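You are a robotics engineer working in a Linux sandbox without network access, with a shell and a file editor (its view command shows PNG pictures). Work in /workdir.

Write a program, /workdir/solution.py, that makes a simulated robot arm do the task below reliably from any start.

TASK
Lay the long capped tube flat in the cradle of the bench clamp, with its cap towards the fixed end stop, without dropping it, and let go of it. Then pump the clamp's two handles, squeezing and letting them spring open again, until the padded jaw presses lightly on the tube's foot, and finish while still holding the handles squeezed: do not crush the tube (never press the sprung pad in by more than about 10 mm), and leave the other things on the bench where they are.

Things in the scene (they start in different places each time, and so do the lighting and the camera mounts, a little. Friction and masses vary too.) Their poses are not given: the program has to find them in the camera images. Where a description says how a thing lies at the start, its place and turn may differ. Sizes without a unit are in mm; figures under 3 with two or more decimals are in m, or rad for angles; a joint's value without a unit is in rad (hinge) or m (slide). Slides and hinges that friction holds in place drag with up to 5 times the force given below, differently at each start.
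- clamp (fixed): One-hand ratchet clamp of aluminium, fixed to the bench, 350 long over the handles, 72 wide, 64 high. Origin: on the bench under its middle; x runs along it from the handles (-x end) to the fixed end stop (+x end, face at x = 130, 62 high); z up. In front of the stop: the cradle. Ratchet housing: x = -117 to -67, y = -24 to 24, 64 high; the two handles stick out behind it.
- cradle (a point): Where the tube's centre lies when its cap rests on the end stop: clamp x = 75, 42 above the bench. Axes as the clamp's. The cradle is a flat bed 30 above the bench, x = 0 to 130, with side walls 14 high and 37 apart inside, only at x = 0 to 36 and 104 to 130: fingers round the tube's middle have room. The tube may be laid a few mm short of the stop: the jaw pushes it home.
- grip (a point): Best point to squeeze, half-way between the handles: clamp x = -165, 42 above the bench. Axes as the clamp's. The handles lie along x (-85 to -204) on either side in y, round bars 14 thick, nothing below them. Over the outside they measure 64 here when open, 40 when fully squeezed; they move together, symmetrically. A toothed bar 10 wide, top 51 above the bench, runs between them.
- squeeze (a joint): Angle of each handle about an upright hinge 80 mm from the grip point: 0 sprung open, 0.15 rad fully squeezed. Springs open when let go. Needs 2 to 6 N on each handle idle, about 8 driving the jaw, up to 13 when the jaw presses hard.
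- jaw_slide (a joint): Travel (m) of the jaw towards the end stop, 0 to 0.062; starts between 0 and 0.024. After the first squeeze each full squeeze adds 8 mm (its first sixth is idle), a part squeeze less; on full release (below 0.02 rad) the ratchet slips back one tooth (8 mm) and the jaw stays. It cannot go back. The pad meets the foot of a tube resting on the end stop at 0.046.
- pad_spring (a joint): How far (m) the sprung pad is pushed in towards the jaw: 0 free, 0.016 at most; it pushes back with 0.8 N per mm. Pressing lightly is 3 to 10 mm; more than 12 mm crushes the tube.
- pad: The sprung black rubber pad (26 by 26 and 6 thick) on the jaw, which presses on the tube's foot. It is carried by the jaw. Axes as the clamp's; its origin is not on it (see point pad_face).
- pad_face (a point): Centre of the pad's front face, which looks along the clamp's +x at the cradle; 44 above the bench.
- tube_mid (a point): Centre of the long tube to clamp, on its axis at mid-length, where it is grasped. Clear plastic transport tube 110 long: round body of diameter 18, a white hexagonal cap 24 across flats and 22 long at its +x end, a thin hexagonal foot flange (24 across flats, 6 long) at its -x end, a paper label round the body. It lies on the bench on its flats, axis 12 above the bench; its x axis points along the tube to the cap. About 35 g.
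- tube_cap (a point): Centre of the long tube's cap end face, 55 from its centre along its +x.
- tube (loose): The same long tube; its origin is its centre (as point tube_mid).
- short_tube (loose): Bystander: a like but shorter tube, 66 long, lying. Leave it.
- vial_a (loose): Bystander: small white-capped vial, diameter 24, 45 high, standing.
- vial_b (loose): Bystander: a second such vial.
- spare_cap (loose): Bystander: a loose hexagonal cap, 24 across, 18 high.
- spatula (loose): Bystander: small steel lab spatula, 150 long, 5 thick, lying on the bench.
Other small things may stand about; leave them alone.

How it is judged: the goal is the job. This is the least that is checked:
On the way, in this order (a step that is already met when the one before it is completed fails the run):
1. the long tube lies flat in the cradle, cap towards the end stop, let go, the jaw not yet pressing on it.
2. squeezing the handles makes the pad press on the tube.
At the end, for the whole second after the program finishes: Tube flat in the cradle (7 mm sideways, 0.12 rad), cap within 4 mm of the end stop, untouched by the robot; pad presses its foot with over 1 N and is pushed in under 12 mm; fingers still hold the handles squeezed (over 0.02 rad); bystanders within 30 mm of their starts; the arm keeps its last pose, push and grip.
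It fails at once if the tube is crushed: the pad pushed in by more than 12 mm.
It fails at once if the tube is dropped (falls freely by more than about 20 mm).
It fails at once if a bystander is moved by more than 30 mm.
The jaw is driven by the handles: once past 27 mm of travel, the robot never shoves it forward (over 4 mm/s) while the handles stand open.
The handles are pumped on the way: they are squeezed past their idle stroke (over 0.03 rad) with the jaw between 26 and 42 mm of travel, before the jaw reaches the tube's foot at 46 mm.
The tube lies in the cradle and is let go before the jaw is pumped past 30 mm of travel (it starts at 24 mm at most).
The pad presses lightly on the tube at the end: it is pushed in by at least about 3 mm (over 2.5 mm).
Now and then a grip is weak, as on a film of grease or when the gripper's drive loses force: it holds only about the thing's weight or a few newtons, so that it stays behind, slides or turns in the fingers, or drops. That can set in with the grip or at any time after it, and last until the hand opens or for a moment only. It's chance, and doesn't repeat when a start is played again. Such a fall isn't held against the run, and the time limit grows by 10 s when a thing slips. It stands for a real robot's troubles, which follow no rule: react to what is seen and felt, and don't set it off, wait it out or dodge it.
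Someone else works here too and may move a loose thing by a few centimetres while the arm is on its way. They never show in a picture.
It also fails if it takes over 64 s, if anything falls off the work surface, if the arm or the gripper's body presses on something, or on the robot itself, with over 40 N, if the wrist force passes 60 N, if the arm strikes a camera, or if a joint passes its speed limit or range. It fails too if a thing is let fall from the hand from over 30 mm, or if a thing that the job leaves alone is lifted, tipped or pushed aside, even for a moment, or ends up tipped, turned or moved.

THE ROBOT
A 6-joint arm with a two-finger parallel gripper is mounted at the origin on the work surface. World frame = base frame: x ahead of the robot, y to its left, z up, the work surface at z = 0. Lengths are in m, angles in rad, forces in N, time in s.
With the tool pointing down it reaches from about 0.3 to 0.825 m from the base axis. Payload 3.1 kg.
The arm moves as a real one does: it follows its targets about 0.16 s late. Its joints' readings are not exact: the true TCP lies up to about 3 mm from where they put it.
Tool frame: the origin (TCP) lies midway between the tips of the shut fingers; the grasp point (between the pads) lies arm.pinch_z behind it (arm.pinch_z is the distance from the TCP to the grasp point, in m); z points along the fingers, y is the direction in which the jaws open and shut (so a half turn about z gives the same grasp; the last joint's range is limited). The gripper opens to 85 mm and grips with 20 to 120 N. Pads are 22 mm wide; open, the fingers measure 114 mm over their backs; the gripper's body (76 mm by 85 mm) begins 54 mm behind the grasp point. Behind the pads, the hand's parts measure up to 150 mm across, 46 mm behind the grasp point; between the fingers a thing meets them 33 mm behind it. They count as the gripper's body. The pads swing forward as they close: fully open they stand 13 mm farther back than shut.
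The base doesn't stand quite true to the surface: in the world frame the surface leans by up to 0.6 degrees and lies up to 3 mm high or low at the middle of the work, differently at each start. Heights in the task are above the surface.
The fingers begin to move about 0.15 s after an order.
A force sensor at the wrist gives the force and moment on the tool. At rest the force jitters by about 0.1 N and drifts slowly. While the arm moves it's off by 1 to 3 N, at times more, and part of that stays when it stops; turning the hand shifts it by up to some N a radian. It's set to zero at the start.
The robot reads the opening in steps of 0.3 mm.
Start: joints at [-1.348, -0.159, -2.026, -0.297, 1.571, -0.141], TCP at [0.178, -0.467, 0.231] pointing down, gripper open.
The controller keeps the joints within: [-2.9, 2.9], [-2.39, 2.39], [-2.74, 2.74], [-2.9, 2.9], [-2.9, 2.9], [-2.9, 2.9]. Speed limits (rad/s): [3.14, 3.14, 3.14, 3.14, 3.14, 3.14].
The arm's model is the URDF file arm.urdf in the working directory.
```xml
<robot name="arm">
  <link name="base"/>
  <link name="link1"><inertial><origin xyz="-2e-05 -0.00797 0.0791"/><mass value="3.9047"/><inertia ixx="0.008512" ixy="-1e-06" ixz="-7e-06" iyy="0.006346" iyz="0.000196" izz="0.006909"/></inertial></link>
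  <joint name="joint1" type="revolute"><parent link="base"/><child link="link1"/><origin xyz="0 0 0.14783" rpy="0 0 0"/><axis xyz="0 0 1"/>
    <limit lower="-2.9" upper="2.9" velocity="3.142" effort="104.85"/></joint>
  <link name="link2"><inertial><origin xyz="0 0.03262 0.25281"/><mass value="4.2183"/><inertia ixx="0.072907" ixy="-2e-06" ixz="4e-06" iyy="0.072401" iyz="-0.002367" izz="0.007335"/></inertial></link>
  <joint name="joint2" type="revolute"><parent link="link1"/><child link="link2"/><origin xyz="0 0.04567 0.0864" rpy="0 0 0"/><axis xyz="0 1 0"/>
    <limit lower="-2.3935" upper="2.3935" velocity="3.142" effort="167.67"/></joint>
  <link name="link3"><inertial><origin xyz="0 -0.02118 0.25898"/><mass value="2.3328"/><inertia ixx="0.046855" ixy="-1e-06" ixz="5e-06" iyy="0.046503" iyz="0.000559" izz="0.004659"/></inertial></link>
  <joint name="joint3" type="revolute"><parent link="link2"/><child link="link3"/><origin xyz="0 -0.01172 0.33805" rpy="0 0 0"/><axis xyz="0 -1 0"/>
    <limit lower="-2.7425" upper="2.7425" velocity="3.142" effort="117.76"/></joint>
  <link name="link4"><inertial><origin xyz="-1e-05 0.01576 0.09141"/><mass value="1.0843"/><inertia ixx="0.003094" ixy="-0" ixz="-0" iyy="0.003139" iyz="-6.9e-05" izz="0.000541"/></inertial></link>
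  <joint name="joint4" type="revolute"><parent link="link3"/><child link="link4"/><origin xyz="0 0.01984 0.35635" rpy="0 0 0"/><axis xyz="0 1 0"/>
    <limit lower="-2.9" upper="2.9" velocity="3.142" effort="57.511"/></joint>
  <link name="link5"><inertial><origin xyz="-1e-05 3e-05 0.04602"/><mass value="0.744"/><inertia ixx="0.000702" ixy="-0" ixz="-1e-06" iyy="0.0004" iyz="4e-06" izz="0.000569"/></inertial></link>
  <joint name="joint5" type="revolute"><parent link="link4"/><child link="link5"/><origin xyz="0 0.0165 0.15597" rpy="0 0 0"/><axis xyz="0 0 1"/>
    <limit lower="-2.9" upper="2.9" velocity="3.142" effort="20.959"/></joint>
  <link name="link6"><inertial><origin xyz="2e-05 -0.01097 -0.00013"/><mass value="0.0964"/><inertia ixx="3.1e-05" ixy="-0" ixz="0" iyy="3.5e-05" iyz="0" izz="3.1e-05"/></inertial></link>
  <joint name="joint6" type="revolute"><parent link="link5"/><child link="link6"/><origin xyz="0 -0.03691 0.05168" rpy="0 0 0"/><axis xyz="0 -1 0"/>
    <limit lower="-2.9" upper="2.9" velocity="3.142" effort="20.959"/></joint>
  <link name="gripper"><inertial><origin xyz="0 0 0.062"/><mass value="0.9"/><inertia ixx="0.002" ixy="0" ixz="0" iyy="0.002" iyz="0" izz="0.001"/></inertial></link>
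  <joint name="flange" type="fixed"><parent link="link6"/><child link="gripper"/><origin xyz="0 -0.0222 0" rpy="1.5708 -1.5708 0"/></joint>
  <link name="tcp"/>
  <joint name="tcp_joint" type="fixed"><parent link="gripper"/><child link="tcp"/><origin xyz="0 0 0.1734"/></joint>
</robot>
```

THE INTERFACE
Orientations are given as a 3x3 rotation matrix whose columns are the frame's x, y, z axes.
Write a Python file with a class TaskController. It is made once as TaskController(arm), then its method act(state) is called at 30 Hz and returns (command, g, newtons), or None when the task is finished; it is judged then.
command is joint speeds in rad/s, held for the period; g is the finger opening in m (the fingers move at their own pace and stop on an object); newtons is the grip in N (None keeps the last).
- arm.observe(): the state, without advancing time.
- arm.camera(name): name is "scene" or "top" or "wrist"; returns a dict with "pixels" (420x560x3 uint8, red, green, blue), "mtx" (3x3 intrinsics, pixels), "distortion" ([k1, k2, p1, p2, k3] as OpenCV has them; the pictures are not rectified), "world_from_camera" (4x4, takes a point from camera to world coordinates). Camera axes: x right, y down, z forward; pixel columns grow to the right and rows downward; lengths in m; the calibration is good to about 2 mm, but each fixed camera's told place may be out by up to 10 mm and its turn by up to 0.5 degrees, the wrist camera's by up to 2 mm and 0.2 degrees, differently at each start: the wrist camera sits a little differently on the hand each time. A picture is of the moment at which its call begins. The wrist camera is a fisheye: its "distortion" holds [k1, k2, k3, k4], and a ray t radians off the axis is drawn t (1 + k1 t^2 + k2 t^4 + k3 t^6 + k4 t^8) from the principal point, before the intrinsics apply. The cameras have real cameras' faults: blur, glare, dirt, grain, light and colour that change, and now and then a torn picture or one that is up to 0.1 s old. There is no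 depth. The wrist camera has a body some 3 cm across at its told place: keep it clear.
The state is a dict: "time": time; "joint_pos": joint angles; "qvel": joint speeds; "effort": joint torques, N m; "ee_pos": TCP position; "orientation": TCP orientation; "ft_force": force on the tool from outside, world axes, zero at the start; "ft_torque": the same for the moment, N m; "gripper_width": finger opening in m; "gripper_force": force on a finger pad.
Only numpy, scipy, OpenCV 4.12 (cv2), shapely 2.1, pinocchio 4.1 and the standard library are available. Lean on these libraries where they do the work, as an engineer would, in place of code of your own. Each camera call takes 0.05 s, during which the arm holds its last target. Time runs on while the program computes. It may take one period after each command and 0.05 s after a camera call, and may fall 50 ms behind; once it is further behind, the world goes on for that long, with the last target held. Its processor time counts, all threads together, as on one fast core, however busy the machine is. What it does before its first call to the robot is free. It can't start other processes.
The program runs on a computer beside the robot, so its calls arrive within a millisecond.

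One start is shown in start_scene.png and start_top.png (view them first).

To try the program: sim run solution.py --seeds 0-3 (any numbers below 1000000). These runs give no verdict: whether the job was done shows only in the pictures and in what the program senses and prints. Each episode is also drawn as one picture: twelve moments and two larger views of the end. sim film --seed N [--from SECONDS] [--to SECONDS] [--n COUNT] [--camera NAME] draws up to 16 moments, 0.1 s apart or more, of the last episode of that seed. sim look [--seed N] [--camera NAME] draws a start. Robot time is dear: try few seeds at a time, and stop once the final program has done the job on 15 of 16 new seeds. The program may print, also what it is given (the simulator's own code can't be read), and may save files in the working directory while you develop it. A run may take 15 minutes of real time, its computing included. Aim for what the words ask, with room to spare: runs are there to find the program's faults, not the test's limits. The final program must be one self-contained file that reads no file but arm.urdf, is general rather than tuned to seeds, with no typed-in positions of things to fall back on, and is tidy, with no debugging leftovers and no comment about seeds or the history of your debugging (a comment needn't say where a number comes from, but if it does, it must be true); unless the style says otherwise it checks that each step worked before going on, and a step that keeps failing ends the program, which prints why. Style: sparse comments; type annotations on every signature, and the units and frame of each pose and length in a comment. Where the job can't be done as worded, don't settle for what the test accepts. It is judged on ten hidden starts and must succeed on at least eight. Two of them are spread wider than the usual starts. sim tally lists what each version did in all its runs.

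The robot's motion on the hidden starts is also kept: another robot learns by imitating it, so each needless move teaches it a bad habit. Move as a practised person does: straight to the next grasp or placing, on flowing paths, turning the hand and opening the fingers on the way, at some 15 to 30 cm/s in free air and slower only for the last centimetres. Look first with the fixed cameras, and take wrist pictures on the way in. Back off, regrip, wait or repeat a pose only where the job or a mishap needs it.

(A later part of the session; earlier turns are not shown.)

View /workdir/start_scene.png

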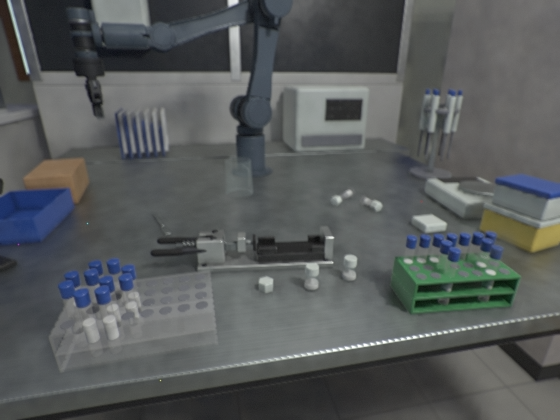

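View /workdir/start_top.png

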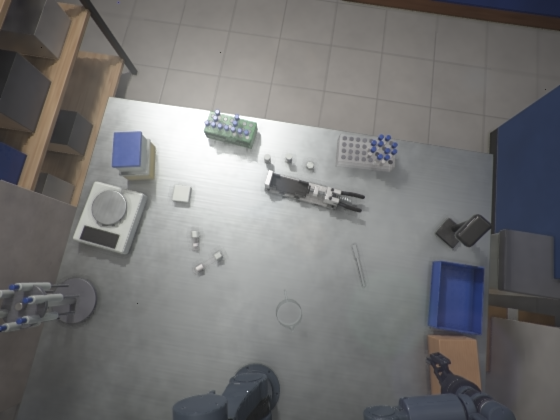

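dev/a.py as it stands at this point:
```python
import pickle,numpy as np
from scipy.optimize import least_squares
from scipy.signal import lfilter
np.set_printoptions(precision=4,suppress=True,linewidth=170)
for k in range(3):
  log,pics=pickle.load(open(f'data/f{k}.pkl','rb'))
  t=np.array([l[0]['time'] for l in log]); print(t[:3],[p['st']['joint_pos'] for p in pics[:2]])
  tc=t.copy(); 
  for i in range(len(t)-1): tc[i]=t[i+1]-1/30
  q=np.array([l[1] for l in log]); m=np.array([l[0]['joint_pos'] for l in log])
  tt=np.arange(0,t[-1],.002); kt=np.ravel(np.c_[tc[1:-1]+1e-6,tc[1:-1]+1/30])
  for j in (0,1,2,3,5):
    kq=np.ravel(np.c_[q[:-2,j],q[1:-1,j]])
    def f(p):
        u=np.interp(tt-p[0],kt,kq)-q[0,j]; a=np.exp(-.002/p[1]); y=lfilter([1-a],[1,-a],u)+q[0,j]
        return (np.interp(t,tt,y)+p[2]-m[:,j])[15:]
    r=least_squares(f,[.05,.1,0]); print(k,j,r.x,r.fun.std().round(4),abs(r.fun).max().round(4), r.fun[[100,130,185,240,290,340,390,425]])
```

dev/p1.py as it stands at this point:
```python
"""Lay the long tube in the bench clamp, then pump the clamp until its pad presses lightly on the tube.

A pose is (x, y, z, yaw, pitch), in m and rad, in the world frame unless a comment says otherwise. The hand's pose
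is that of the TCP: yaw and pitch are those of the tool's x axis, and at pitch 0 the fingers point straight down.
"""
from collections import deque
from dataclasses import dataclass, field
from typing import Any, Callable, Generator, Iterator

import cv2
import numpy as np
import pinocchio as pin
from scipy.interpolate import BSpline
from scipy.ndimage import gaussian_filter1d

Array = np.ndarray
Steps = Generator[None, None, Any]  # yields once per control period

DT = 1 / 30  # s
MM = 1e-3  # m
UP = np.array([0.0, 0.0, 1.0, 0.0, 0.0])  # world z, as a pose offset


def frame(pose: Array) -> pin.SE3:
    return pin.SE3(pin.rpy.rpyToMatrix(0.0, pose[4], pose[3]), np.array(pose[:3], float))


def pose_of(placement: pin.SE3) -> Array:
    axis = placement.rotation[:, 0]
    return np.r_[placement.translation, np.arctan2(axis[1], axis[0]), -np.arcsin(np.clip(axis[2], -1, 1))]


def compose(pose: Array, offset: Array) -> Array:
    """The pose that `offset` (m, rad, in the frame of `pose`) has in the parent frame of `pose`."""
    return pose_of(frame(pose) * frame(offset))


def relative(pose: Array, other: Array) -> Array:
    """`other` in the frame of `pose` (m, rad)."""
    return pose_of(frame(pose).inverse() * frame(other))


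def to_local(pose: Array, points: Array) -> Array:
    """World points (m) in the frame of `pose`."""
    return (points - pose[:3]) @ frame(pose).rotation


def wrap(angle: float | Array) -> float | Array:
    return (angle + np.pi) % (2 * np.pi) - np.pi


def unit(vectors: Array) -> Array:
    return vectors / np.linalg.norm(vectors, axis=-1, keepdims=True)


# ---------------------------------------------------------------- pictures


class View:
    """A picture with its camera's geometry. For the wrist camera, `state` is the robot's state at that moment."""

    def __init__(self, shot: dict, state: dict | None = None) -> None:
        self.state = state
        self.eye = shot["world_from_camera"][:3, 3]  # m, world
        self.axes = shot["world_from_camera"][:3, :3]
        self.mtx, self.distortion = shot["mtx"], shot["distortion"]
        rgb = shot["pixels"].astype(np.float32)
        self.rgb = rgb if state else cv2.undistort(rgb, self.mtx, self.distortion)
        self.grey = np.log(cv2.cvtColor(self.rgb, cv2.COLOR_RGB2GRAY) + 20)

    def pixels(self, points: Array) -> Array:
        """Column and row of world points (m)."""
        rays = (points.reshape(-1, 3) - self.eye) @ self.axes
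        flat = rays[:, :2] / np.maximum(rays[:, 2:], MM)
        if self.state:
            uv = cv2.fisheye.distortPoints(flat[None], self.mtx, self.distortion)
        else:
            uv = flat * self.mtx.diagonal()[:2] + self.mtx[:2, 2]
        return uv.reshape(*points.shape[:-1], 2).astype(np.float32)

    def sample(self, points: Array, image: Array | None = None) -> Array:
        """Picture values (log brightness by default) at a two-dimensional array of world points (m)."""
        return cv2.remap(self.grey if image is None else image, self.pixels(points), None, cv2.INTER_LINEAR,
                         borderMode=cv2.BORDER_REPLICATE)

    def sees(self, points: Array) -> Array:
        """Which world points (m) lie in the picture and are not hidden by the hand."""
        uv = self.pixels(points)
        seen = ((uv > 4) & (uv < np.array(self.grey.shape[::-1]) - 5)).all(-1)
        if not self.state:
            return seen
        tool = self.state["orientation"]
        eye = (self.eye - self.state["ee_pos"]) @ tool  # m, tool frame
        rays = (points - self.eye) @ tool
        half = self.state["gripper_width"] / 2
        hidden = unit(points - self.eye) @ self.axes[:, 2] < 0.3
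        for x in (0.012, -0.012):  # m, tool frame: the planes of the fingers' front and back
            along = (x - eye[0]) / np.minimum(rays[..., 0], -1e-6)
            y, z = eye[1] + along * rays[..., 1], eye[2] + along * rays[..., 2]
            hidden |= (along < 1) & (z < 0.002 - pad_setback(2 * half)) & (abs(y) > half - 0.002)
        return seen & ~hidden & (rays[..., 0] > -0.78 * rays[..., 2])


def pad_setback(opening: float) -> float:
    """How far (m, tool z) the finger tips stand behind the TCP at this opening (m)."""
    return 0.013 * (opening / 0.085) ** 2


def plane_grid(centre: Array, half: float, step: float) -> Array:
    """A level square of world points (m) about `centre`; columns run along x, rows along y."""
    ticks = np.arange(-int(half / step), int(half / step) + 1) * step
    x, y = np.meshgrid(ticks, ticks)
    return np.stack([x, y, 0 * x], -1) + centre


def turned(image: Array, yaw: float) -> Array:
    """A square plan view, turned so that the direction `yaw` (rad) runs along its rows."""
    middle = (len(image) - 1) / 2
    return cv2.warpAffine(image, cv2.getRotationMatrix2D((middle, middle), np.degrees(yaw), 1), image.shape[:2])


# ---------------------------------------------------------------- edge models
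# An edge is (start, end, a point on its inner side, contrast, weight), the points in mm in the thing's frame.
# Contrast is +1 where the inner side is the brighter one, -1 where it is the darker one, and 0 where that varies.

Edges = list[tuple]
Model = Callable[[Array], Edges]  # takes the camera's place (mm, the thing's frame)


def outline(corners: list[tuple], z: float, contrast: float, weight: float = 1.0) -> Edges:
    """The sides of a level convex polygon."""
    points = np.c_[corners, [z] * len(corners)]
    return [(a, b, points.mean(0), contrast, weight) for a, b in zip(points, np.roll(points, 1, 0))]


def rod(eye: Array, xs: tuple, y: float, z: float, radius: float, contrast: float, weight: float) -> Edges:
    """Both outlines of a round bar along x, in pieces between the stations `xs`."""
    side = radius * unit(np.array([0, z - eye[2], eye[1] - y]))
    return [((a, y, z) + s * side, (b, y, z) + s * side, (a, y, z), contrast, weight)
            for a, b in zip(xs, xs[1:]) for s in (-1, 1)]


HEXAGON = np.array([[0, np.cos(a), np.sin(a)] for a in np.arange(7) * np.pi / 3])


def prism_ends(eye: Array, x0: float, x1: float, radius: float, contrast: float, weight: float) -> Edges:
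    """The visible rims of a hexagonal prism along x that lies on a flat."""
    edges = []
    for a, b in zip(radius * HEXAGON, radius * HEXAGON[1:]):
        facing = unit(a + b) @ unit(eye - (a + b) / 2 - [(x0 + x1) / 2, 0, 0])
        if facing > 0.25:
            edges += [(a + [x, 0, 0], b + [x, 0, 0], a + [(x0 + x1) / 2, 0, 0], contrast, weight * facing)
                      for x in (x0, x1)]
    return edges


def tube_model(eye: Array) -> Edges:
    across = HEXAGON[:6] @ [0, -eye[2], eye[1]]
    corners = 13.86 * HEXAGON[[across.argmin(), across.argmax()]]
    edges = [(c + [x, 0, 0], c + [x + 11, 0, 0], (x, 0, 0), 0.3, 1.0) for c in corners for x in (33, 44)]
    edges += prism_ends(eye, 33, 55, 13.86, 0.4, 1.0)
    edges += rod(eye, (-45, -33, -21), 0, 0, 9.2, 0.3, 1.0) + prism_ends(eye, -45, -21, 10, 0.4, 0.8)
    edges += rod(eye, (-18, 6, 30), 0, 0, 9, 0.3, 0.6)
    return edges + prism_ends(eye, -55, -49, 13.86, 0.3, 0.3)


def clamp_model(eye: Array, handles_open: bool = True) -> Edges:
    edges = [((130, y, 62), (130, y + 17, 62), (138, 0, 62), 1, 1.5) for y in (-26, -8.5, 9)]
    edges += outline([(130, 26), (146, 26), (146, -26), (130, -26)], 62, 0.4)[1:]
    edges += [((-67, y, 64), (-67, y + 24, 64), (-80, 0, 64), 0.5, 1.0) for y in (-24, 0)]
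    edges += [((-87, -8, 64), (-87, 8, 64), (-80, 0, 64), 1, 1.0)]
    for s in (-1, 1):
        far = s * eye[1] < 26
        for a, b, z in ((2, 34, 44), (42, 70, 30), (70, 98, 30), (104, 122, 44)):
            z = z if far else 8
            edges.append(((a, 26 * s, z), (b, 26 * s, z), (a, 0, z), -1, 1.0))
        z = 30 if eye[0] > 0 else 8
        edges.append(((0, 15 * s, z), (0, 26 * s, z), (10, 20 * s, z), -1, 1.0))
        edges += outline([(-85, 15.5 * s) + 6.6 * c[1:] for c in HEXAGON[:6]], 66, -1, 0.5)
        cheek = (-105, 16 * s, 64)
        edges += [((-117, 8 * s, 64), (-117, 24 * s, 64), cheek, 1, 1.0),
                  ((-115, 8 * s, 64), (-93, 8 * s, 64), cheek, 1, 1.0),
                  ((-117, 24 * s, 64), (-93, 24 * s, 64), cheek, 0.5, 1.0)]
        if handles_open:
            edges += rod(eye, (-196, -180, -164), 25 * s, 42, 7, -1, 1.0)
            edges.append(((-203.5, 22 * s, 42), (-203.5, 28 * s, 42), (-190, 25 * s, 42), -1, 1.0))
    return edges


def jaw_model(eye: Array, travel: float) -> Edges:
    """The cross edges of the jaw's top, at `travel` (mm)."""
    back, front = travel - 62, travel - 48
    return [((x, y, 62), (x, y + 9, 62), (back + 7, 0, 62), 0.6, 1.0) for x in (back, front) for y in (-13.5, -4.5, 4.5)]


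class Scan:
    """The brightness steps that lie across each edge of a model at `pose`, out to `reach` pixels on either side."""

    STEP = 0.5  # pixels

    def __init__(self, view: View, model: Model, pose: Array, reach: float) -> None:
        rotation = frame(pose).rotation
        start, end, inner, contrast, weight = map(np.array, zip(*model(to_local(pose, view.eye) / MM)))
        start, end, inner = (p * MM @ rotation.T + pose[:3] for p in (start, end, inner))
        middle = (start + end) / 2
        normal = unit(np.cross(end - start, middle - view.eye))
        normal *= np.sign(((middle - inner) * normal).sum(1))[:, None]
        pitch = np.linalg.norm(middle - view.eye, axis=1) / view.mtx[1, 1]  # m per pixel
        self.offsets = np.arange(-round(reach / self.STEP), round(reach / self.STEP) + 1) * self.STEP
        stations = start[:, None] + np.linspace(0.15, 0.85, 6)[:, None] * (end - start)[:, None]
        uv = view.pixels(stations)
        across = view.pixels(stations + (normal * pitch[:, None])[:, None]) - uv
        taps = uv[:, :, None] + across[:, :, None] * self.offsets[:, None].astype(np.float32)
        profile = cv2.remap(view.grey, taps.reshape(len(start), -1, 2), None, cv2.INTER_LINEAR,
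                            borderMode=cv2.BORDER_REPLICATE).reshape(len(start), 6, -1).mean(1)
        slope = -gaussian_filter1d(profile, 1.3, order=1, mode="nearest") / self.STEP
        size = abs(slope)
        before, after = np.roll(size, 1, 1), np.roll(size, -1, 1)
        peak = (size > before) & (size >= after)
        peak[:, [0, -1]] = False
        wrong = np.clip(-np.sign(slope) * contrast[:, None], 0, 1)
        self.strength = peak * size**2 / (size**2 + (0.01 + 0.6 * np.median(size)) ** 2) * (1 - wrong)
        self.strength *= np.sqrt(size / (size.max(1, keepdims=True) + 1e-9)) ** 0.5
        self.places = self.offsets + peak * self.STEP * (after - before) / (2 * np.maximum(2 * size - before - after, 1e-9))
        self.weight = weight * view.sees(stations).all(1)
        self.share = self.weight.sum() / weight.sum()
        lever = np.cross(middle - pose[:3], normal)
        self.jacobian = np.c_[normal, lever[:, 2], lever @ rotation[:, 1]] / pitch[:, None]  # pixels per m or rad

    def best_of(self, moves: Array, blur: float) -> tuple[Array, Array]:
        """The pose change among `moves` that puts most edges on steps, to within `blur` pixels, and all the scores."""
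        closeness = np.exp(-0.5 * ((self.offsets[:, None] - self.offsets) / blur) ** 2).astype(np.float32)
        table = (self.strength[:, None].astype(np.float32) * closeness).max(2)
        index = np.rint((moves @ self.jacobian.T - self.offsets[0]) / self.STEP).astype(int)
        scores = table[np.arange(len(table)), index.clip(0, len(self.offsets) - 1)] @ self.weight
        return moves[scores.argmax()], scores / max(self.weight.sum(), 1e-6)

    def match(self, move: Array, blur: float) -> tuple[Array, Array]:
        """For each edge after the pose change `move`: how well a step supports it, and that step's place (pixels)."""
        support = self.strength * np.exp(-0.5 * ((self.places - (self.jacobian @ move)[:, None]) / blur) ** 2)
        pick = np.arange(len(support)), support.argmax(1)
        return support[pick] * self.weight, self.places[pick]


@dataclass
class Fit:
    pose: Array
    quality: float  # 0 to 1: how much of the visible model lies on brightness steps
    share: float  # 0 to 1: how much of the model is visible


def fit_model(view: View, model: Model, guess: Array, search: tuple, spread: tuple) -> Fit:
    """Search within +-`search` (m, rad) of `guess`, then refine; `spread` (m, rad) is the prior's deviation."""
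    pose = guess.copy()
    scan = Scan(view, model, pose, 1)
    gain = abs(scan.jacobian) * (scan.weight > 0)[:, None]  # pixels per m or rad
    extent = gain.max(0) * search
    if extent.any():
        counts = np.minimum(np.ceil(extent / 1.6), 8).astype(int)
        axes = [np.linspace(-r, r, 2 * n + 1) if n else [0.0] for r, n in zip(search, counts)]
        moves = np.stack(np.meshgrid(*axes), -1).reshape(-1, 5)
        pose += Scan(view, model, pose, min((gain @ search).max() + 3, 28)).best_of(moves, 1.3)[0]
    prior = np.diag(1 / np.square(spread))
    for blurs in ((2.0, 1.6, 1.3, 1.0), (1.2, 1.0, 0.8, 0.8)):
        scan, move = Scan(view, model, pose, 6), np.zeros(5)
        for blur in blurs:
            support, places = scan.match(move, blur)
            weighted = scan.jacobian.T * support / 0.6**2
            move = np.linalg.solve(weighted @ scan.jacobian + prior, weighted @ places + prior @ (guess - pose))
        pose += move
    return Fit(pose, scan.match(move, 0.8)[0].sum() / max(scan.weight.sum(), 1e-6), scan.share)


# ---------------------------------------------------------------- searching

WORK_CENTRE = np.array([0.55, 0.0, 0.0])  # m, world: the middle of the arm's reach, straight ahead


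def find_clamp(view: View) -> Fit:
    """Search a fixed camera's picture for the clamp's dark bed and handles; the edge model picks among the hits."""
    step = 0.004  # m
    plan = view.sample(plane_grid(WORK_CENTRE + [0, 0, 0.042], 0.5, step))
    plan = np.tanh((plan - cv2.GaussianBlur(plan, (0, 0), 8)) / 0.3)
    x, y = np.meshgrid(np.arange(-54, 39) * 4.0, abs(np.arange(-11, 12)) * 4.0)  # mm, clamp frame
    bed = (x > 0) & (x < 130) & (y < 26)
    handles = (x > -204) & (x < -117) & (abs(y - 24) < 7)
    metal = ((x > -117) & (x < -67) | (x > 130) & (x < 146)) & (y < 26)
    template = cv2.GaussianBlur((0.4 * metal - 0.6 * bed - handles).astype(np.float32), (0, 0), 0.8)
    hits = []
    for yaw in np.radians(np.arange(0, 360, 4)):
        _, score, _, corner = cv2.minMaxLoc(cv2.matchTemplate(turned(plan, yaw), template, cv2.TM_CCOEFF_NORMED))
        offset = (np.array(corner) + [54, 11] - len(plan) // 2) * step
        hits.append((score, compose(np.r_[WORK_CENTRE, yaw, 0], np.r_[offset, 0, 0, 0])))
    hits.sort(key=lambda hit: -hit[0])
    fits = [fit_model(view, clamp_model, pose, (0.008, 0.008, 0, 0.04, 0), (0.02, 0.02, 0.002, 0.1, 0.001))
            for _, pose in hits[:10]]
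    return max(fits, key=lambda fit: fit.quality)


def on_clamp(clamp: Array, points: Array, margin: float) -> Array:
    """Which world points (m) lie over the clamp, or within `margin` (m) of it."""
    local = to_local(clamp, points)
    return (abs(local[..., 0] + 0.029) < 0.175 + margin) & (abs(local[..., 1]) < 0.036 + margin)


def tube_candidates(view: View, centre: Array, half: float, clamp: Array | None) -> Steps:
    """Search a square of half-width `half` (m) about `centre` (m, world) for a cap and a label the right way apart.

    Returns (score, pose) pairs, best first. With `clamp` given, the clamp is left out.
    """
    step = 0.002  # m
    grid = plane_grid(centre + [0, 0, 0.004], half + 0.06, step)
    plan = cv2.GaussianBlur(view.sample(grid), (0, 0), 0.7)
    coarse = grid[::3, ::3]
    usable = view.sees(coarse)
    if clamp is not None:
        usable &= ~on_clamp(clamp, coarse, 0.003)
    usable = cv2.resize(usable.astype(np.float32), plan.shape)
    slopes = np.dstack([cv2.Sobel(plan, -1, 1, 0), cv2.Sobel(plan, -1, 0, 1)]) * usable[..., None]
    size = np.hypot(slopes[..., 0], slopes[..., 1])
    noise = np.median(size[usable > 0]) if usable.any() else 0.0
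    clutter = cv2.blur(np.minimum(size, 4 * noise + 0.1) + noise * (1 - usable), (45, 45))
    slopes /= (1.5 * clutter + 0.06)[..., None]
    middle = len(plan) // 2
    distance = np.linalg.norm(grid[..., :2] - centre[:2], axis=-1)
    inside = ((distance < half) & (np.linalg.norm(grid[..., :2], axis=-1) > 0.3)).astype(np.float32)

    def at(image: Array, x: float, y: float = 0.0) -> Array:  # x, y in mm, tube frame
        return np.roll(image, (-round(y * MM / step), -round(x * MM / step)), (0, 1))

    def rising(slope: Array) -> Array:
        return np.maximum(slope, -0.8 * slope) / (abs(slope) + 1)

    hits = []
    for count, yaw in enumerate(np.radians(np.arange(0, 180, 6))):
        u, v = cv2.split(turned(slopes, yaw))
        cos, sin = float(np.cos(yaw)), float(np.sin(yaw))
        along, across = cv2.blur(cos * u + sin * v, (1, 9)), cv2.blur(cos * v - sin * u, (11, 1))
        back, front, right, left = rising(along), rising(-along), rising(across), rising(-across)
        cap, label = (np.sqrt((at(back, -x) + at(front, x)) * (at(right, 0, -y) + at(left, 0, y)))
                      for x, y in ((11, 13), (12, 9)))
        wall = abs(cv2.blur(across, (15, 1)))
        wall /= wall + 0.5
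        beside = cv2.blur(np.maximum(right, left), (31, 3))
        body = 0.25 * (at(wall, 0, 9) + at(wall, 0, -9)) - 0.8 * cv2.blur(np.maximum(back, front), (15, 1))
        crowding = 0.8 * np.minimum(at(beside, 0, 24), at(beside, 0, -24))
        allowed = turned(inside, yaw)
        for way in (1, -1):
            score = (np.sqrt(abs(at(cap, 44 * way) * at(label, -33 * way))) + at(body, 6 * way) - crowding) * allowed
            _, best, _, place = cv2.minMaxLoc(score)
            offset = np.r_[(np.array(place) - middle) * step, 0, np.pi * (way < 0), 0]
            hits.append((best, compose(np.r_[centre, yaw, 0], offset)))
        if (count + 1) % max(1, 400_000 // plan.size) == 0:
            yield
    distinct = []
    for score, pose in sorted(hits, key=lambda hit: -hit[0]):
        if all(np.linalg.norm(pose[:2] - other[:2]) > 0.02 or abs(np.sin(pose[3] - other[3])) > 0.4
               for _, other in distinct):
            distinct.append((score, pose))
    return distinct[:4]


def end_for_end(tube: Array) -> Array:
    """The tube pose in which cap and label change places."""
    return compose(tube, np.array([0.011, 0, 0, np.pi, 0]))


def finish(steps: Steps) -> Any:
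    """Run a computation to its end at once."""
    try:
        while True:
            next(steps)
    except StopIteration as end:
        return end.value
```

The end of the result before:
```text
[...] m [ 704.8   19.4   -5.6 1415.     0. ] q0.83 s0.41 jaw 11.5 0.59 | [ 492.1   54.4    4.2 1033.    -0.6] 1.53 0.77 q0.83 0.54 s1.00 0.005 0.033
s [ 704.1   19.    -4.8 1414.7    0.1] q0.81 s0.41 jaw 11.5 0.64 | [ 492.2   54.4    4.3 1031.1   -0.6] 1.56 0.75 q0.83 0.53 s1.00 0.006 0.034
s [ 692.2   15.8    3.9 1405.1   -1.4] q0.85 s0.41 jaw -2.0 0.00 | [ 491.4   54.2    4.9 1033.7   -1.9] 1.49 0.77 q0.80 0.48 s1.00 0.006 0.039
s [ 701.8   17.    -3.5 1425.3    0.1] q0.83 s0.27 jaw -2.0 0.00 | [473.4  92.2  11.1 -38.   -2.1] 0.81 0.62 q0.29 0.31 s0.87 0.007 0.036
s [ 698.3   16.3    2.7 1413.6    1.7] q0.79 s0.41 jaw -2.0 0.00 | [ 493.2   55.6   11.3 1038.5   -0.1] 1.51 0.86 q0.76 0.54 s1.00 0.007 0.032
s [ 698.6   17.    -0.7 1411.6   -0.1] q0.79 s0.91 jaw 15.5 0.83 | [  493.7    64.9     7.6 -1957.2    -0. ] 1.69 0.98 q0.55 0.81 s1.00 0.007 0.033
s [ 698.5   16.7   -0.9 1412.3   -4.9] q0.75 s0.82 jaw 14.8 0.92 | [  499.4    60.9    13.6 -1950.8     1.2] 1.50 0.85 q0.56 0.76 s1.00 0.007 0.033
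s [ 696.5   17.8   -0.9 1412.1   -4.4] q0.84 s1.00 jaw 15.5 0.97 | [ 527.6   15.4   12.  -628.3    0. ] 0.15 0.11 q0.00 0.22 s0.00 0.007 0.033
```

```bash
cd /workdir; cat > dev/p2.py <<'E'


def cap_first(view: View, tube: Array) -> Array:
    """`tube` or its end-for-end twin, whichever has the wider and bluer end at its cap; for distant pictures."""
    x, y = np.meshgrid(np.arange(36, 53), np.arange(-16, 17))  # mm, tube frame

    def capness(pose: Array) -> float:
        points = np.stack([x, y, 0 * x + 5], -1) * MM @ frame(pose).rotation.T + pose[:3]
        slope, off_axis = abs(np.gradient(view.sample(points).mean(1))), abs(y[:, 0])
        _, green, blue = view.sample(points, view.rgb)[off_axis < 7].mean((0, 1)) + 1
        return slope[off_axis >= 12].mean() / (slope[off_axis >= 5].mean() + 1e-6) + 4 * np.log(blue / green)

    return max((tube, end_for_end(tube)), key=capness)


def measure_jaw(view: View, clamp: Array, low: float, high: float) -> float | None:
    """The jaw's travel (m), searched from `low` to `high`, or None if the picture does not show it."""
    middle, half = (low + high) / 2, (high - low) / 2
    scan = Scan(view, lambda eye: jaw_model(eye, middle / MM), clamp, half / 0.0007 + 3)
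    shifts = np.arange(-half, half, 0.0002)
    along = np.r_[frame(clamp).rotation[:, 0], 0, 0]
    move, scores = scan.best_of(shifts[:, None] * along, 0.8)
    return middle + move @ along if scan.share > 0.6 and scores.max() > 0.45 else None


def middle_pose(poses: list[Array]) -> Array:
    offsets = np.array(poses) - poses[-1]
    offsets[:, 3] = wrap(offsets[:, 3])
    return poses[-1] + np.median(offsets, 0)


def agree(a: Array, b: Array, distance: float, angle: float) -> bool:
    return np.linalg.norm(a[:2] - b[:2]) < distance and abs(wrap(a[3] - b[3])) < angle


# ---------------------------------------------------------------- the arm

SPEED = 0.28  # m/s in free air
ACCELERATION = 0.8  # m/s^2
METRIC = np.array([1, 1, 1, 0.14, 0.25])  # m of path that a unit of each pose coordinate counts for
FLIP = np.diag([1.0, -1.0, -1.0])  # from a hand pose's axes to the tool's
WRIST_RANGE = 2.84  # rad, the last joint


class Robot:
    """Turns the wanted hand pose into joint speeds, and follows paths."""

    def __init__(self, state: dict) -> None:
        self.model = pin.buildModelFromUrdf("arm.urdf")
        self.data = self.model.createData()
        self.tcp = self.model.getFrameId("tcp")
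        self.state = state
        self.joints = state["joint_pos"].copy()  # rad: wanted
        self.sent = self.joints.copy()  # rad: the sum of all commands
        self.lagged = self.joints.copy()  # rad: where the joints should be by now
        self.history = deque([(state["time"], self.joints)], maxlen=8)
        self.trim = np.zeros(6)  # rad: makes up for sag and friction
        self.trimming = True
        self.pose = pose_of(pin.SE3(state["orientation"] @ FLIP, state["ee_pos"]))  # wanted
        self.opening = state["gripper_width"]  # m: wanted
        self.grip = 40.0  # N

    def measured(self, state: dict | None = None) -> Array:
        state = state or self.state
        pose = pose_of(pin.SE3(state["orientation"] @ FLIP, state["ee_pos"]))
        pose[3] = self.pose[3] + wrap(pose[3] - self.pose[3])
        return pose

    def solve(self, pose: Array, joints: Array) -> Array:
        goal = frame(pose)
        for _ in range(12):
            jacobian = pin.computeFrameJacobian(self.model, self.data, joints, self.tcp, pin.LOCAL_WORLD_ALIGNED)
            pin.framesForwardKinematics(self.model, self.data, joints)
            now = self.data.oMf[self.tcp]
            error = np.r_[goal.translation - now.translation, pin.log3(goal.rotation @ FLIP @ now.rotation.T)]
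            if np.linalg.norm(error) < 1e-6:
                break
            change = jacobian.T @ np.linalg.solve(jacobian @ jacobian.T + 1e-5 * np.eye(6), error)
            joints = joints + change / max(1.0, abs(change).max() / 0.5)
        return joints

    def yaws(self, pose: Array) -> list[float]:
        """The yaws (rad), whole turns from that of `pose`, that the last joint can reach there."""
        azimuth = np.arctan2(pose[1], pose[0])
        seed = np.r_[azimuth, self.joints[1:5], 0.0]
        centre = azimuth + self.solve(np.r_[pose[:3], azimuth, 0], seed)[5]
        yaw = centre + wrap(pose[3] - centre)
        return [yaw] if abs(yaw - centre) < WRIST_RANGE else []

    def command(self) -> Array:
        now = self.state["time"]
        times, past = zip(*self.history)
        delayed = np.array([np.interp(now - 0.08, times, column) for column in np.transpose(past)])
        self.lagged += (delayed - self.lagged) * (1 - np.exp(-(now - times[-1]) / 0.095))
        if self.trimming:
            error = self.lagged - self.state["joint_pos"]
            self.trim = np.clip(self.trim + 2.5 * DT * error / (1 + (self.state["qvel"] / 0.3) ** 2), -0.02, 0.02)
        self.joints = np.clip(self.solve(self.pose, self.joints), -2.87, 2.87)
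        self.history.append((now, self.joints))
        speeds = (self.joints + self.trim - self.sent) / DT
        speeds /= max(1.0, abs(speeds).max() / 2.7)
        self.sent += speeds * DT
        return speeds

    def wait(self, seconds: float, until: Callable[[], bool] = lambda: False) -> Steps:
        """Returns whether the condition came true in time."""
        end = self.state["time"] + seconds
        while not until():
            if self.state["time"] >= end:
                return False
            yield
        return True

    def arrived(self, within: float) -> bool:
        return np.linalg.norm((self.measured() - self.pose) * METRIC) < within

    def travel(self, route: Callable[[Array], list[Array]], goal: Callable[[], Array],
               ready: Callable[[], bool] = lambda: True, hover: float = 0.0,
               give_up: Callable[[], bool] = lambda: False, touch: float = 20.0, creep: float = 0.05) -> Steps:
        """Follow the spline from here through the control poses `route(goal)` while the goal is being corrected.

        The last `hover` (m) is entered only when `ready`, and the last centimetre is taken at `creep` (m/s).
        Returns "done", "gave up", or "touched" if over `touch` (N) pushed the hand back in the last 6 cm.
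        """
        start, aim, drift = self.pose.copy(), goal().copy(), np.zeros(5)
        count = len(route(aim)) + 1
        degree = min(3, count - 1)
        knots = np.r_[[0] * degree, np.linspace(0, 1, count - degree + 1), [1] * degree]
        stations = np.linspace(0, 1, 150)
        basis = BSpline.design_matrix(stations, knots, degree).toarray()
        progress, speed, quitting = 0.0, 0.0, False
        forces = deque(maxlen=12)
        while True:
            pull = 6 * (goal() - aim)
            drift += 0.4 * (pull / max(1.0, np.linalg.norm(pull * METRIC) / 0.22) - drift)
            aim = aim + drift * DT
            path = basis @ np.array([start, *route(aim)])
            legs = np.diff(path, axis=0) * METRIC
            lengths = np.linalg.norm(legs, axis=1) + 1e-9
            along = np.r_[0, np.cumsum(lengths)]
            bend = np.linalg.norm(np.diff(legs / lengths[:, None], axis=0), axis=1) / lengths[1:]
            limit = np.minimum(SPEED, np.sqrt(1.2 * ACCELERATION / (np.r_[0, bend, 0] + 1e-6)))
            limit = np.minimum(limit, creep + 3.0 * np.maximum(along[-1] - along - 0.01, 0))
            limit[-1] = 0.01
            here = np.interp(progress, stations, along)
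            ahead = along >= here
            allowed = np.sqrt(limit[ahead] ** 2 + 2 * ACCELERATION * (along[ahead] - here)).min()
            allowed = min(allowed, max(SPEED - np.linalg.norm(drift * METRIC), 0.03))
            off_aim = np.linalg.norm((goal() - aim) * METRIC)
            if not ready() or off_aim > 0.006:
                allowed = min(allowed, np.sqrt(ACCELERATION * max(along[-1] - hover - here, 0)))
            quitting = quitting or give_up()
            speed = np.clip(0.0 if quitting else allowed, speed - 2 * ACCELERATION * DT, speed + ACCELERATION * DT)
            progress = np.interp(here + speed * DT, along, stations)
            self.pose = np.array([np.interp(progress, stations, column) for column in path.T])
            forces.append(self.state["ft_force"][2])
            if along[-1] - here < 0.06 and min(list(forces)[-2:]) - np.median(forces) > touch:
                self.pose[2] = self.measured()[2]
                return "touched"
            if quitting and speed <= 0:
                return "gave up"
            yield
            if progress >= 1 and off_aim < 0.001:
                return "done"


# ---------------------------------------------------------------- the job

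TUBE_AXIS = 0.012  # m above what the tube lies on
GRIP_DEPTH = 0.0075  # m from the finger tips up to the tube's axis
SEAT = np.array([0.071, 0, 0.042, 0, 0])  # clamp frame: the tube, laid 4 mm short of the stop
HANDLES = np.array([-0.165, 0, 0.025, 0, 0])  # clamp frame: the hand, with the handles between its pads
CLEAR = 0.105  # m, world z: the TCP's height for crossing the clamp
JAW_GOAL = 0.0525  # m of travel: the pad is then pushed in by 6.5 mm
JAW_SLACK = 0.0018  # m
TIME_LIMIT = 62.0  # s
CLAMP_LOW = box(-0.122, -0.036, 0.146, 0.036)  # m, clamp frame: the base plate
CLAMP_HIGH = box(-0.204, -0.032, 0.146, 0.032)  # m, clamp frame: all that stands above it


class Failure(Exception):
    """A step that cannot be completed; it ends the program."""


def at_height(pose: Array, z: float) -> Array:
    return np.r_[pose[:2], z, pose[3:]]


class TaskController:
    def __init__(self, arm: Any) -> None:
        cv2.setNumThreads(1)
        self.arm = arm
        self.robot: Robot | None = None
        self.job = self.run()
        self.eyes: Iterator | None = None  # what is being watched while the arm moves
        self.clamp = np.zeros(5)
        self.clamp_sightings: list[Array] = []
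        self.tube = np.zeros(5)
        self.tube_sightings: list[Array] = []
        self.cap_evidence = 0.0
        self.misses = 0  # pictures in a row that did not show the tube
        self.held = np.zeros(5)  # the tube in the frame of the hand's pose
        self.jaw: float | None = None  # m of travel

    def act(self, state: dict) -> tuple[Array, float, float] | None:
        self.robot = self.robot or Robot(state)
        self.robot.state = state
        try:
            if self.eyes:
                next(self.eyes, None)
            next(self.job)
        except StopIteration:
            return None
        except Failure as failure:
            print(f"Stopped at {state['time']:.1f} s: {failure}")
            return None
        return self.robot.command(), self.robot.opening, self.robot.grip

    def run(self) -> Steps:
        yield from self.survey()
        for _ in range(5):
            if (yield from self.pick()) and (yield from self.lay()) and (yield from self.go_to_handles()):
                break
            if (yield from self.find_again()) and (yield from self.go_to_handles()):
                break
        else:
            raise Failure("the tube could not be brought into the cradle")
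        yield from self.pump()

    def note(self, text: str) -> None:
        print(f"{self.robot.state['time']:5.1f} s: {text}")

    # -------- looking

    def top_view(self) -> View:
        shots = [self.arm.camera("top") for _ in range(3)]
        return View({**shots[0], "pixels": np.median([shot["pixels"] for shot in shots], 0)})

    def wrist_view(self) -> View:
        state = self.arm.observe()
        return View(self.arm.camera("wrist"), state)

    def watch(self, look: Callable[[View], Steps | None], when: Callable[[], bool], period: float = 0.3) -> Iterator:
        while True:
            if when():
                due = self.robot.state["time"] + period
                yield from look(self.wrist_view()) or ()
                yield from self.robot.wait(due - self.robot.state["time"])
            yield

    def survey(self) -> Steps:
        for _ in range(3):
            view = self.top_view()
            fit = find_clamp(view)
            if fit.quality > 0.55:
                self.clamp = fit.pose
                self.expect_tube(self.best_guess(view))
                return
            yield
        raise Failure("the clamp is not to be seen")

    def best_guess(self, view: View, rejected: Array | None = None) -> Array:
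        """The likeliest tube pose in a fixed camera's picture, other than `rejected`."""
        near_side = np.sign(to_local(self.clamp, np.zeros(3))[1])
        ranked = []
        for score, pose in finish(tube_candidates(view, WORK_CENTRE + [0, 0, TUBE_AXIS], 0.33, self.clamp, 8)):
            score += max(fit_model(view, tube_model, way, (0.004, 0.004, 0, 0.1, 0), (0.01, 0.01, MM, 0.2, MM)).quality
                         for way in (pose, end_for_end(pose)))
            score -= 0.6 * (to_local(self.clamp, pose[:3])[1] * near_side < -0.02)  # where the vials stand
            score -= rejected is not None and np.linalg.norm(pose[:2] - rejected[:2]) < 0.05
            ranked.append((score, pose))
        return cap_first(view, max(ranked, key=lambda entry: entry[0])[1])

    def expect_tube(self, pose: Array) -> None:
        self.tube, self.tube_sightings, self.cap_evidence, self.misses = pose, [], 0.0, 0

    def look_at_clamp(self, view: View, handles_open: bool = True) -> Array | None:
        """Improve the clamp's pose; returns its pose as this one picture has it."""
        reach = 0.008 if len(self.clamp_sightings) > 1 else 0.022  # m
        fit = fit_model(view, lambda eye: clamp_model(eye, handles_open), self.clamp,
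                        (reach, reach, 0, 2 * reach, 0), (0.02, 0.02, 0.004, 0.1, 0.004))
        if fit.quality < 0.55 or fit.share < 0.25:
            self.clamp_sightings = self.clamp_sightings[-1:] if fit.share > 0.5 else self.clamp_sightings
            return None
        self.clamp_sightings.append(fit.pose)
        self.clamp = middle_pose(self.clamp_sightings[-3:])
        return fit.pose

    def fit_tube(self, view: View, guess: Array) -> tuple[Fit, Fit]:
        """The fits with the cap at the guessed end and at the other."""
        if guess[2] < self.clamp[2] + 0.022:
            search, spread = (0.006, 0.006, 0, 0.08, 0), (0.02, 0.02, 0.004, 0.2, 0.01)
        else:
            search, spread = (0.005, 0.005, 0.012, 0.08, 0), (0.02, 0.02, 0.02, 0.2, 0.2)
        same = fit_model(view, tube_model, guess, search, spread)
        return same, fit_model(view, tube_model, end_for_end(same.pose), search, spread)

    def look_at_tube(self, view: View) -> Steps:
        def merit(fits: tuple[Fit, Fit]) -> float:
            return max(fit.quality * min(1.0, fit.share / 0.75) for fit in fits)

        fits = self.fit_tube(view, self.tube)
        if merit(fits) < 0.68:
            on_bench = self.tube[2] < self.clamp[2] + 0.022
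            half = 0.08 if self.misses < 2 else 0.2  # m
            centre = self.tube[:3] if on_bench else np.r_[self.tube[:2], self.clamp[2] + 0.05]
            for _, pose in (yield from tube_candidates(view, centre, half, self.clamp if on_bench else None, 3)):
                fits = max(fits, self.fit_tube(view, pose), key=merit)
        yield
        if merit(fits) < 0.56:
            self.misses += 1
        else:
            self.add_sighting(fits)
        self.look_at_clamp(view)

    def add_sighting(self, fits: tuple[Fit, Fit]) -> None:
        same, other = sorted(fits, key=lambda fit: abs(wrap(fit.pose[3] - self.tube[3])))
        if not agree(same.pose, self.tube, 0.03, 0.5):
            self.cap_evidence = 0.0
        self.cap_evidence += same.quality - other.quality
        if self.cap_evidence < -0.04:
            same, self.cap_evidence = other, -self.cap_evidence
        if not agree(same.pose, self.tube, 0.005, 0.08):
            self.tube_sightings = []
        self.tube_sightings.append(same.pose)
        self.tube = middle_pose(self.tube_sightings[-3:])
        self.misses = 0

    def look_in_hand(self, view: View) -> None:
        hand = self.robot.measured(view.state)
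        fit = fit_model(view, tube_model, compose(hand, self.held), (0.003, 0.003, 0, 0, 0.1),
                        (0.01, 0.01, 0.001, 0.02, 0.1))
        print("  held", (relative(hand, fit.pose) * 1e3).round(1), (self.held * 1e3).round(1), round(fit.quality, 2), round(fit.share, 2))
        self.look_at_clamp(view)

    # -------- the tube

    def grasp_for(self, tube: Array, from_yaw: float) -> tuple[Array, float]:
        """The hand pose and opening (m) that clear the clamp and need least turning for the whole job."""
        local = frame(relative(self.clamp, tube))

        def clearance(choice: tuple[float, float]) -> float:
            shift, opening = choice
            gaps = []
            for part, margin in ((CLAMP_LOW, 0.010), (CLAMP_HIGH, 0.024)):  # m: finger thickness at that height
                span = opening / 2 + margin
                corners = [(shift + x, y, 0.0) for x, y in ((-0.012, -span), (0.012, -span), (0.012, span), (-0.012, span))]
                fingers = Polygon([(local * np.array(corner))[:2] for corner in corners])
                gaps.append(fingers.distance(part) - 10 * fingers.intersection(part).area / 0.024)
            return min(*gaps, 0.004) - 0.1 * abs(shift) + 0.05 * opening

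        shift, opening = max(product((0.0, -0.007, 0.007, -0.013, 0.013), (0.040, 0.034, 0.028)), key=clearance)
        options = []
        for turn in (0.0, np.pi):
            hand = compose(tube, np.array([shift, 0, -GRIP_DEPTH, turn, 0]))
            laying = compose(self.clamp, np.r_[SEAT[:3], turn, 0])
            for yaw, lay_yaw in product(self.robot.yaws(hand), self.robot.yaws(laying)):
                cost = 1.2 * abs(yaw - from_yaw) + abs(lay_yaw - yaw) + 1.3 * turn
                options.append((cost, np.r_[hand[:3], yaw, hand[4]]))
        if not options or not 0.28 < np.linalg.norm(tube[:2]) < 0.83:
            raise Failure("the tube lies out of reach")
        return min(options, key=lambda option: option[0])[1], opening

    def pick(self) -> Steps:
        robot = self.robot
        start = robot.pose.copy()
        grasp, opening = self.grasp_for(self.tube, start[3])

        def look(view: View) -> Steps:
            nonlocal grasp, opening
            yield from self.look_at_tube(view)
            grasp, opening = self.grasp_for(self.tube, robot.pose[3])
            robot.opening = opening

        def in_sight() -> bool:
            offset = robot.measured() - grasp
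            return np.linalg.norm(offset[:2]) < 0.2 and abs(offset[3]) < 0.8 and (offset[2] > 0.025 or not sure())

        def sure() -> bool:
            return len(self.tube_sightings) >= 2 and self.misses == 0 and self.cap_evidence > 0.04

        def route(goal: Array) -> list[Array]:
            distance = np.linalg.norm((goal - start) * METRIC)
            top = max(goal[2] + 0.08, min(start[2], 0.08 + 0.15 * distance))
            halfway = start + (goal - start) * [0.5, 0.5, 0, 0.75, 0.75]
            return [halfway, at_height(goal, top), goal + UP * (top - goal[2]) / 2, goal]

        deadline = robot.state["time"] + 9
        robot.opening = opening
        self.eyes = self.watch(look, in_sight, 0.25)
        outcome = yield from robot.travel(route, lambda: grasp, sure, 0.06, touch=9.0,
                                          give_up=lambda: self.misses > 5 or robot.state["time"] > deadline)
        self.eyes = None
        if outcome == "gave up" or robot.pose[2] > grasp[2] + 0.005:
            self.note(f"no grasp: {outcome}")
            return False
        if outcome == "touched":
            robot.pose[2] += 0.002
        yield from robot.wait(0.5, lambda: robot.arrived(0.003))
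        robot.opening, robot.grip = 0.0, 40.0
        yield from robot.wait(0.8, lambda: robot.state["gripper_force"] > 15 or robot.state["gripper_width"] < 0.012)
        self.held = relative(robot.measured(), self.tube)
        print("  grasp", outcome, (self.held * 1e3).round(1), robot.state["gripper_width"], robot.state["gripper_force"])
        if not self.holding():
            self.note("the fingers did not close on the tube's body")
        return self.holding()

    def holding(self) -> bool:
        return 0.014 < self.robot.state["gripper_width"] < 0.022

    def lay(self) -> Steps:
        robot = self.robot
        start = robot.pose.copy()
        turn = np.pi * (abs(self.held[3]) > np.pi / 2)
        self.held[3:] = turn, 0.0
        yaw = robot.yaws(compose(self.clamp, np.r_[SEAT[:3], turn, 0]))[0]

        def goal() -> Array:
            hand = pose_of(frame(self.clamp) * frame(SEAT) * frame(self.held).inverse())
            return np.r_[hand[:2], hand[2] - 0.003, yaw + wrap(hand[3] - yaw), hand[4]]

        def route(end: Array) -> list[Array]:
            back = -np.r_[frame(self.clamp).rotation[:, 0], 0, 0]
            return [at_height(start, (start[2] + CLEAR) / 2 + 0.01), at_height(start, CLEAR + 0.02),
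                    at_height(end, CLEAR + 0.02) + 0.012 * back, end + 0.055 * UP + 0.009 * back,
                    end + 0.025 * UP + 0.004 * back, end]

        def near() -> bool:
            offset = robot.measured() - goal()
            return np.linalg.norm(offset[:2]) < 0.1 and abs(offset[3]) < 0.5 and offset[2] > 0.018

        self.eyes = self.watch(self.look_in_hand, near, 0.2)
        outcome = yield from robot.travel(route, goal, give_up=lambda: not self.holding(), touch=3.0, creep=0.03)
        self.eyes = None
        self.expect_tube(compose(robot.measured(), self.held))
        print("  lay", outcome, (relative(self.clamp, self.tube) * 1e3).round(1))
        if outcome == "gave up":
            self.note("the tube slipped from the fingers")
            return False
        if outcome == "done":
            force = robot.state["ft_force"][2]
            if (yield from robot.wait(0.3, lambda: robot.state["ft_force"][2] > force + 3)):
                robot.pose[2] = robot.measured()[2]
        robot.opening = 0.040
        yield from robot.wait(0.6, lambda: robot.state["gripper_width"] > 0.026)
        return True

    def find_again(self) -> Steps:
        raise Failure("todo")
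        yield

    # -------- the handles

    def go_to_handles(self) -> Steps:
        robot = self.robot
        start = robot.pose.copy()
        yaw = robot.yaws(compose(self.clamp, HANDLES))[0]

        def goal() -> Array:
            hand = compose(self.clamp, HANDLES)
            return np.r_[hand[:3], yaw + wrap(hand[3] - yaw), 0]

        def route(end: Array) -> list[Array]:
            return [at_height(start, max(start[2], 0.08)), at_height(start, max(start[2], CLEAR)),
                    at_height(end, CLEAR), end + 0.045 * UP, end]

        def look(view: View) -> None:
            robot.opening = 0.080
            seen = self.look_at_clamp(view)
            if seen is not None:
                fit = fit_model(view, tube_model, compose(seen, SEAT), (0.006, 0.006, 0, 0.06, 0), (0.01, 0.01, 0.004, 0.1, 0.05))
                print("  seat", (relative(seen, fit.pose) * 1e3).round(1), round(fit.quality, 2), round(fit.share, 2), measure_jaw(view, seen, -0.002, 0.028))

        def high() -> bool:
            return robot.measured()[2] > (0.07 if robot.opening < 0.06 else 0.045)

        self.eyes = self.watch(look, high)
        outcome = yield from robot.travel(route, goal, touch=9.0, creep=0.08)
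        self.eyes = None
        yield from robot.wait(0.5, lambda: robot.arrived(0.003))
        return True

    def pump(self) -> Steps:
        robot = self.robot
        robot.trimming, robot.grip = False, 25.0
        jaw = 0.012
        for _ in range(8):
            for opening in (0.036, 0.068):
                robot.opening = opening
                yield from robot.wait(0.7)
                view = self.wrist_view()
                seen = self.look_at_clamp(view, opening > 0.06)
                jaw = measure_jaw(view, self.clamp if seen is None else seen, jaw - 0.015, jaw + 0.022) or jaw
                print("  pump", opening, round(robot.state["gripper_width"], 4), round(jaw, 4), robot.state["ft_force"].round(1), seen is not None)
                if jaw > 0.0485:
                    return
E
python3 - <<'E'
s=open('/workdir/dev/p1.py').read()
s=s.replace("from dataclasses import dataclass, field\n","from dataclasses import dataclass\nfrom itertools import product\n").replace("from scipy.ndimage import gaussian_filter1d\n","from scipy.ndimage import gaussian_filter1d\nfrom shapely import Polygon, box\n")
s=s.replace("clamp: Array | None) -> Steps:","clamp: Array | None, most: int) -> Steps:").replace("distinct[:4]","distinct[:most]")
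open('/workdir/solution.py','w').write(s+open('/workdir/dev/p2.py').read())
E
cat > dev/rec.py <<'E'

import pickle as _pk, os as _os, time as _t
_Base=TaskController
class _Arm:
    def __init__(s,arm,o): s.arm=arm; s.o=o; s.pinch_z=arm.pinch_z
    def observe(s): return s.arm.observe()
    def camera(s,n):
        st=s.arm.observe(); c=s.arm.camera(n); o=s.o
        g=o.job
        while getattr(g,'gi_yieldfrom',None) is not None and g.gi_code.co_name=='run': g=g.gi_yieldfrom
        o.pics.append(dict(c,st=st,name=n,tag=o.tag,clamp=o.clamp.copy(),tube=o.tube.copy(),held=o.held.copy())); return c
class TaskController(_Base):
    def __init__(s,arm):
        s.pics=[]; s.log=[]; s.tag='survey'; super().__init__(_Arm(arm,s))
    def act(s,st):
        g=s.job.gi_yieldfrom
        if g is not None: s.tag=g.gi_code.co_name
        try: r=super().act(st)
        except Exception:
            import traceback; print(traceback.format_exc()); r=None
        s.log.append((st,s.robot.pose.copy(),s.robot.opening,s.tag,s.robot.trim.copy()))
        if r is None or st['time']>62:
            k=len([f for f in _os.listdir('data') if f.startswith('r')]); print('rec',k,'clamp',(s.clamp*1e3).round(0))
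            _pk.dump((s.log,s.pics),open(f'data/r{k}.pkl','wb')); return None
        return r
E
cat > go.sh <<'E'
cd /workdir; cat solution.py dev/rec.py > dev/try.py; sim run dev/try.py --seeds $1
E
mv go.sh dev/; sh dev/go.sh 0-1
```

```text
seed 0: ran (16.43 s, 0.35 s of it while the program computed)
  peaks (forces smoothed over 0.04 s; joint_speed as a share of its limit): {'wrist_N': 40.16, 'joint_speed': 0.32}
  printed:
      grasp done [-0.1  2.3 10.3  6.6  3.6] 0.016550000000000002 41.61040835548192
      held [  0.6  -0.5  10.5   7.2 -63.2] [-0.1  2.3 10.3  0.   0. ] 0.59 0.51
      held [   1.8   -0.8   10.6    2.  -108.5] [-0.1  2.3 10.3  0.   0. ] 0.63 0.51
      held [   2.    -0.7   10.8   -2.4 -114.6] [-0.1  2.3 10.3  0.   0. ] 0.66 0.68
      held [   2.    -0.7   10.8    0.  -122.3] [-0.1  2.3 10.3  0.   0. ] 0.74 0.45
      held [   2.2   -0.8   10.8    1.7 -121.8] [-0.1  2.3 10.3  0.   0. ] 0.73 0.45
      lay done [74.4  0.4 43.9  7.1 -3.7]
      seat [ 70.4  -3.2  42.3  12.4 -30.7] 0.71 1.0 None
      seat [78.6 -3.2 44.3 11.9 19.2] 0.69 1.0 None
      seat [74.9 -3.2 43.1 14.4 26.4] 0.78 1.0 0.021200000000000066
      seat [75.1 -3.1 43.4 14.7 18.8] 0.82 1.0 0.021800000000000062
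      pump 0.036 0.0387 0.0284 [-22.7   4.3  19.8] True
      pump 0.068 0.0679 0.0292 [-1.4 -2.9 -0.1] True
      pump 0.036 0.0387 0.0366 [-24.2   1.1  19. ] True
      pump 0.068 0.0679 0.0368 [-1.5 -2.9  0.3] True
      pump 0.036 0.0391 0.045 [-32.8   7.9  22.3] True
      pump 0.068 0.0679 0.0444 [-1.5 -2.9  0.4] True
      pump 0.036 0.0387 0.0524 [-30.7   7.3  20.1] True
    rec 0 clamp [ 640.  -56.    2. 1384.  -10.]
seed 1: ran (19.8 s, 0.4 s of it while the program computed)
  peaks (forces smoothed over 0.04 s; joint_speed as a share of its limit): {'wrist_N': 28.53, 'joint_speed': 0.51}
  printed:
      grasp done [-0.3 -1.3  7.7 -1.6  1.4] 0.016550000000000002 38.88539958825959
      held [   3.4    1.1    8.2   -5.6 -109.1] [-0.3 -1.3  7.7  0.   0. ] 0.59 0.58
      held [   3.5    1.4    8.2  -13.4 -144.4] [-0.3 -1.3  7.7  0.   0. ] 0.62 0.63
      held [   2.8    0.9    8.3   -3.3 -127.1] [-0.3 -1.3  7.7  0.   0. ] 0.64 0.57
      held [   3.3    1.2    8.1   -5.8 -140.9] [-0.3 -1.3  7.7  0.   0. ] 0.69 0.56
      lay done [70.5 -0.7 44.2  1.8 -0.5]
      seat [72.3  1.5 45.5  0.1 16.1] 0.85 1.0 None
      seat [ 72.3   1.7  43.1 -10.6 -22.1] 0.75 1.0 0.010600000000000035
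      seat [74.1  1.5 42.5 -6.  27.5] 0.79 1.0 0.00880000000000003
      seat [74.   1.7 43.9 -6.3 18.8] 0.81 1.0 0.00820000000000003
      pump 0.036 0.0387 0.0136 [-15.6  -2.   24.2] True
      pump 0.068 0.0679 0.014 [-1.1  1.5 -1. ] True
      pump 0.036 0.0391 0.0216 [-11.    2.4  23. ] True
      pump 0.068 0.0679 0.0214 [-1.6  2.  -1. ] True
      pump 0.036 0.0391 0.0294 [-4.1  2.1 23.4] True
      pump 0.068 0.0679 0.0294 [-1.7  1.9 -1.3] True
      pump 0.036 0.0391 0.0372 [-3.5  1.7 22.7] True
      pump 0.068 0.0679 0.037 [-1.7  2.3 -1.7] True
      pump 0.036 0.0391 0.0446 [-3.3  1.9 22.8] True
      pump 0.068 0.0679 0.045 [-1.6  2.3 -1.8] True
      pump 0.036 0.0391 0.0518 [-5.3  2.1 25.4] True
    rec 1 clamp [ 659.  125.   -2. 1759.  -14.]
seed 0 drawn, picture: /workdir/pics/film_53_0.png
seed 1 drawn, picture: /workdir/pics/film_53_1.png
2 run
```

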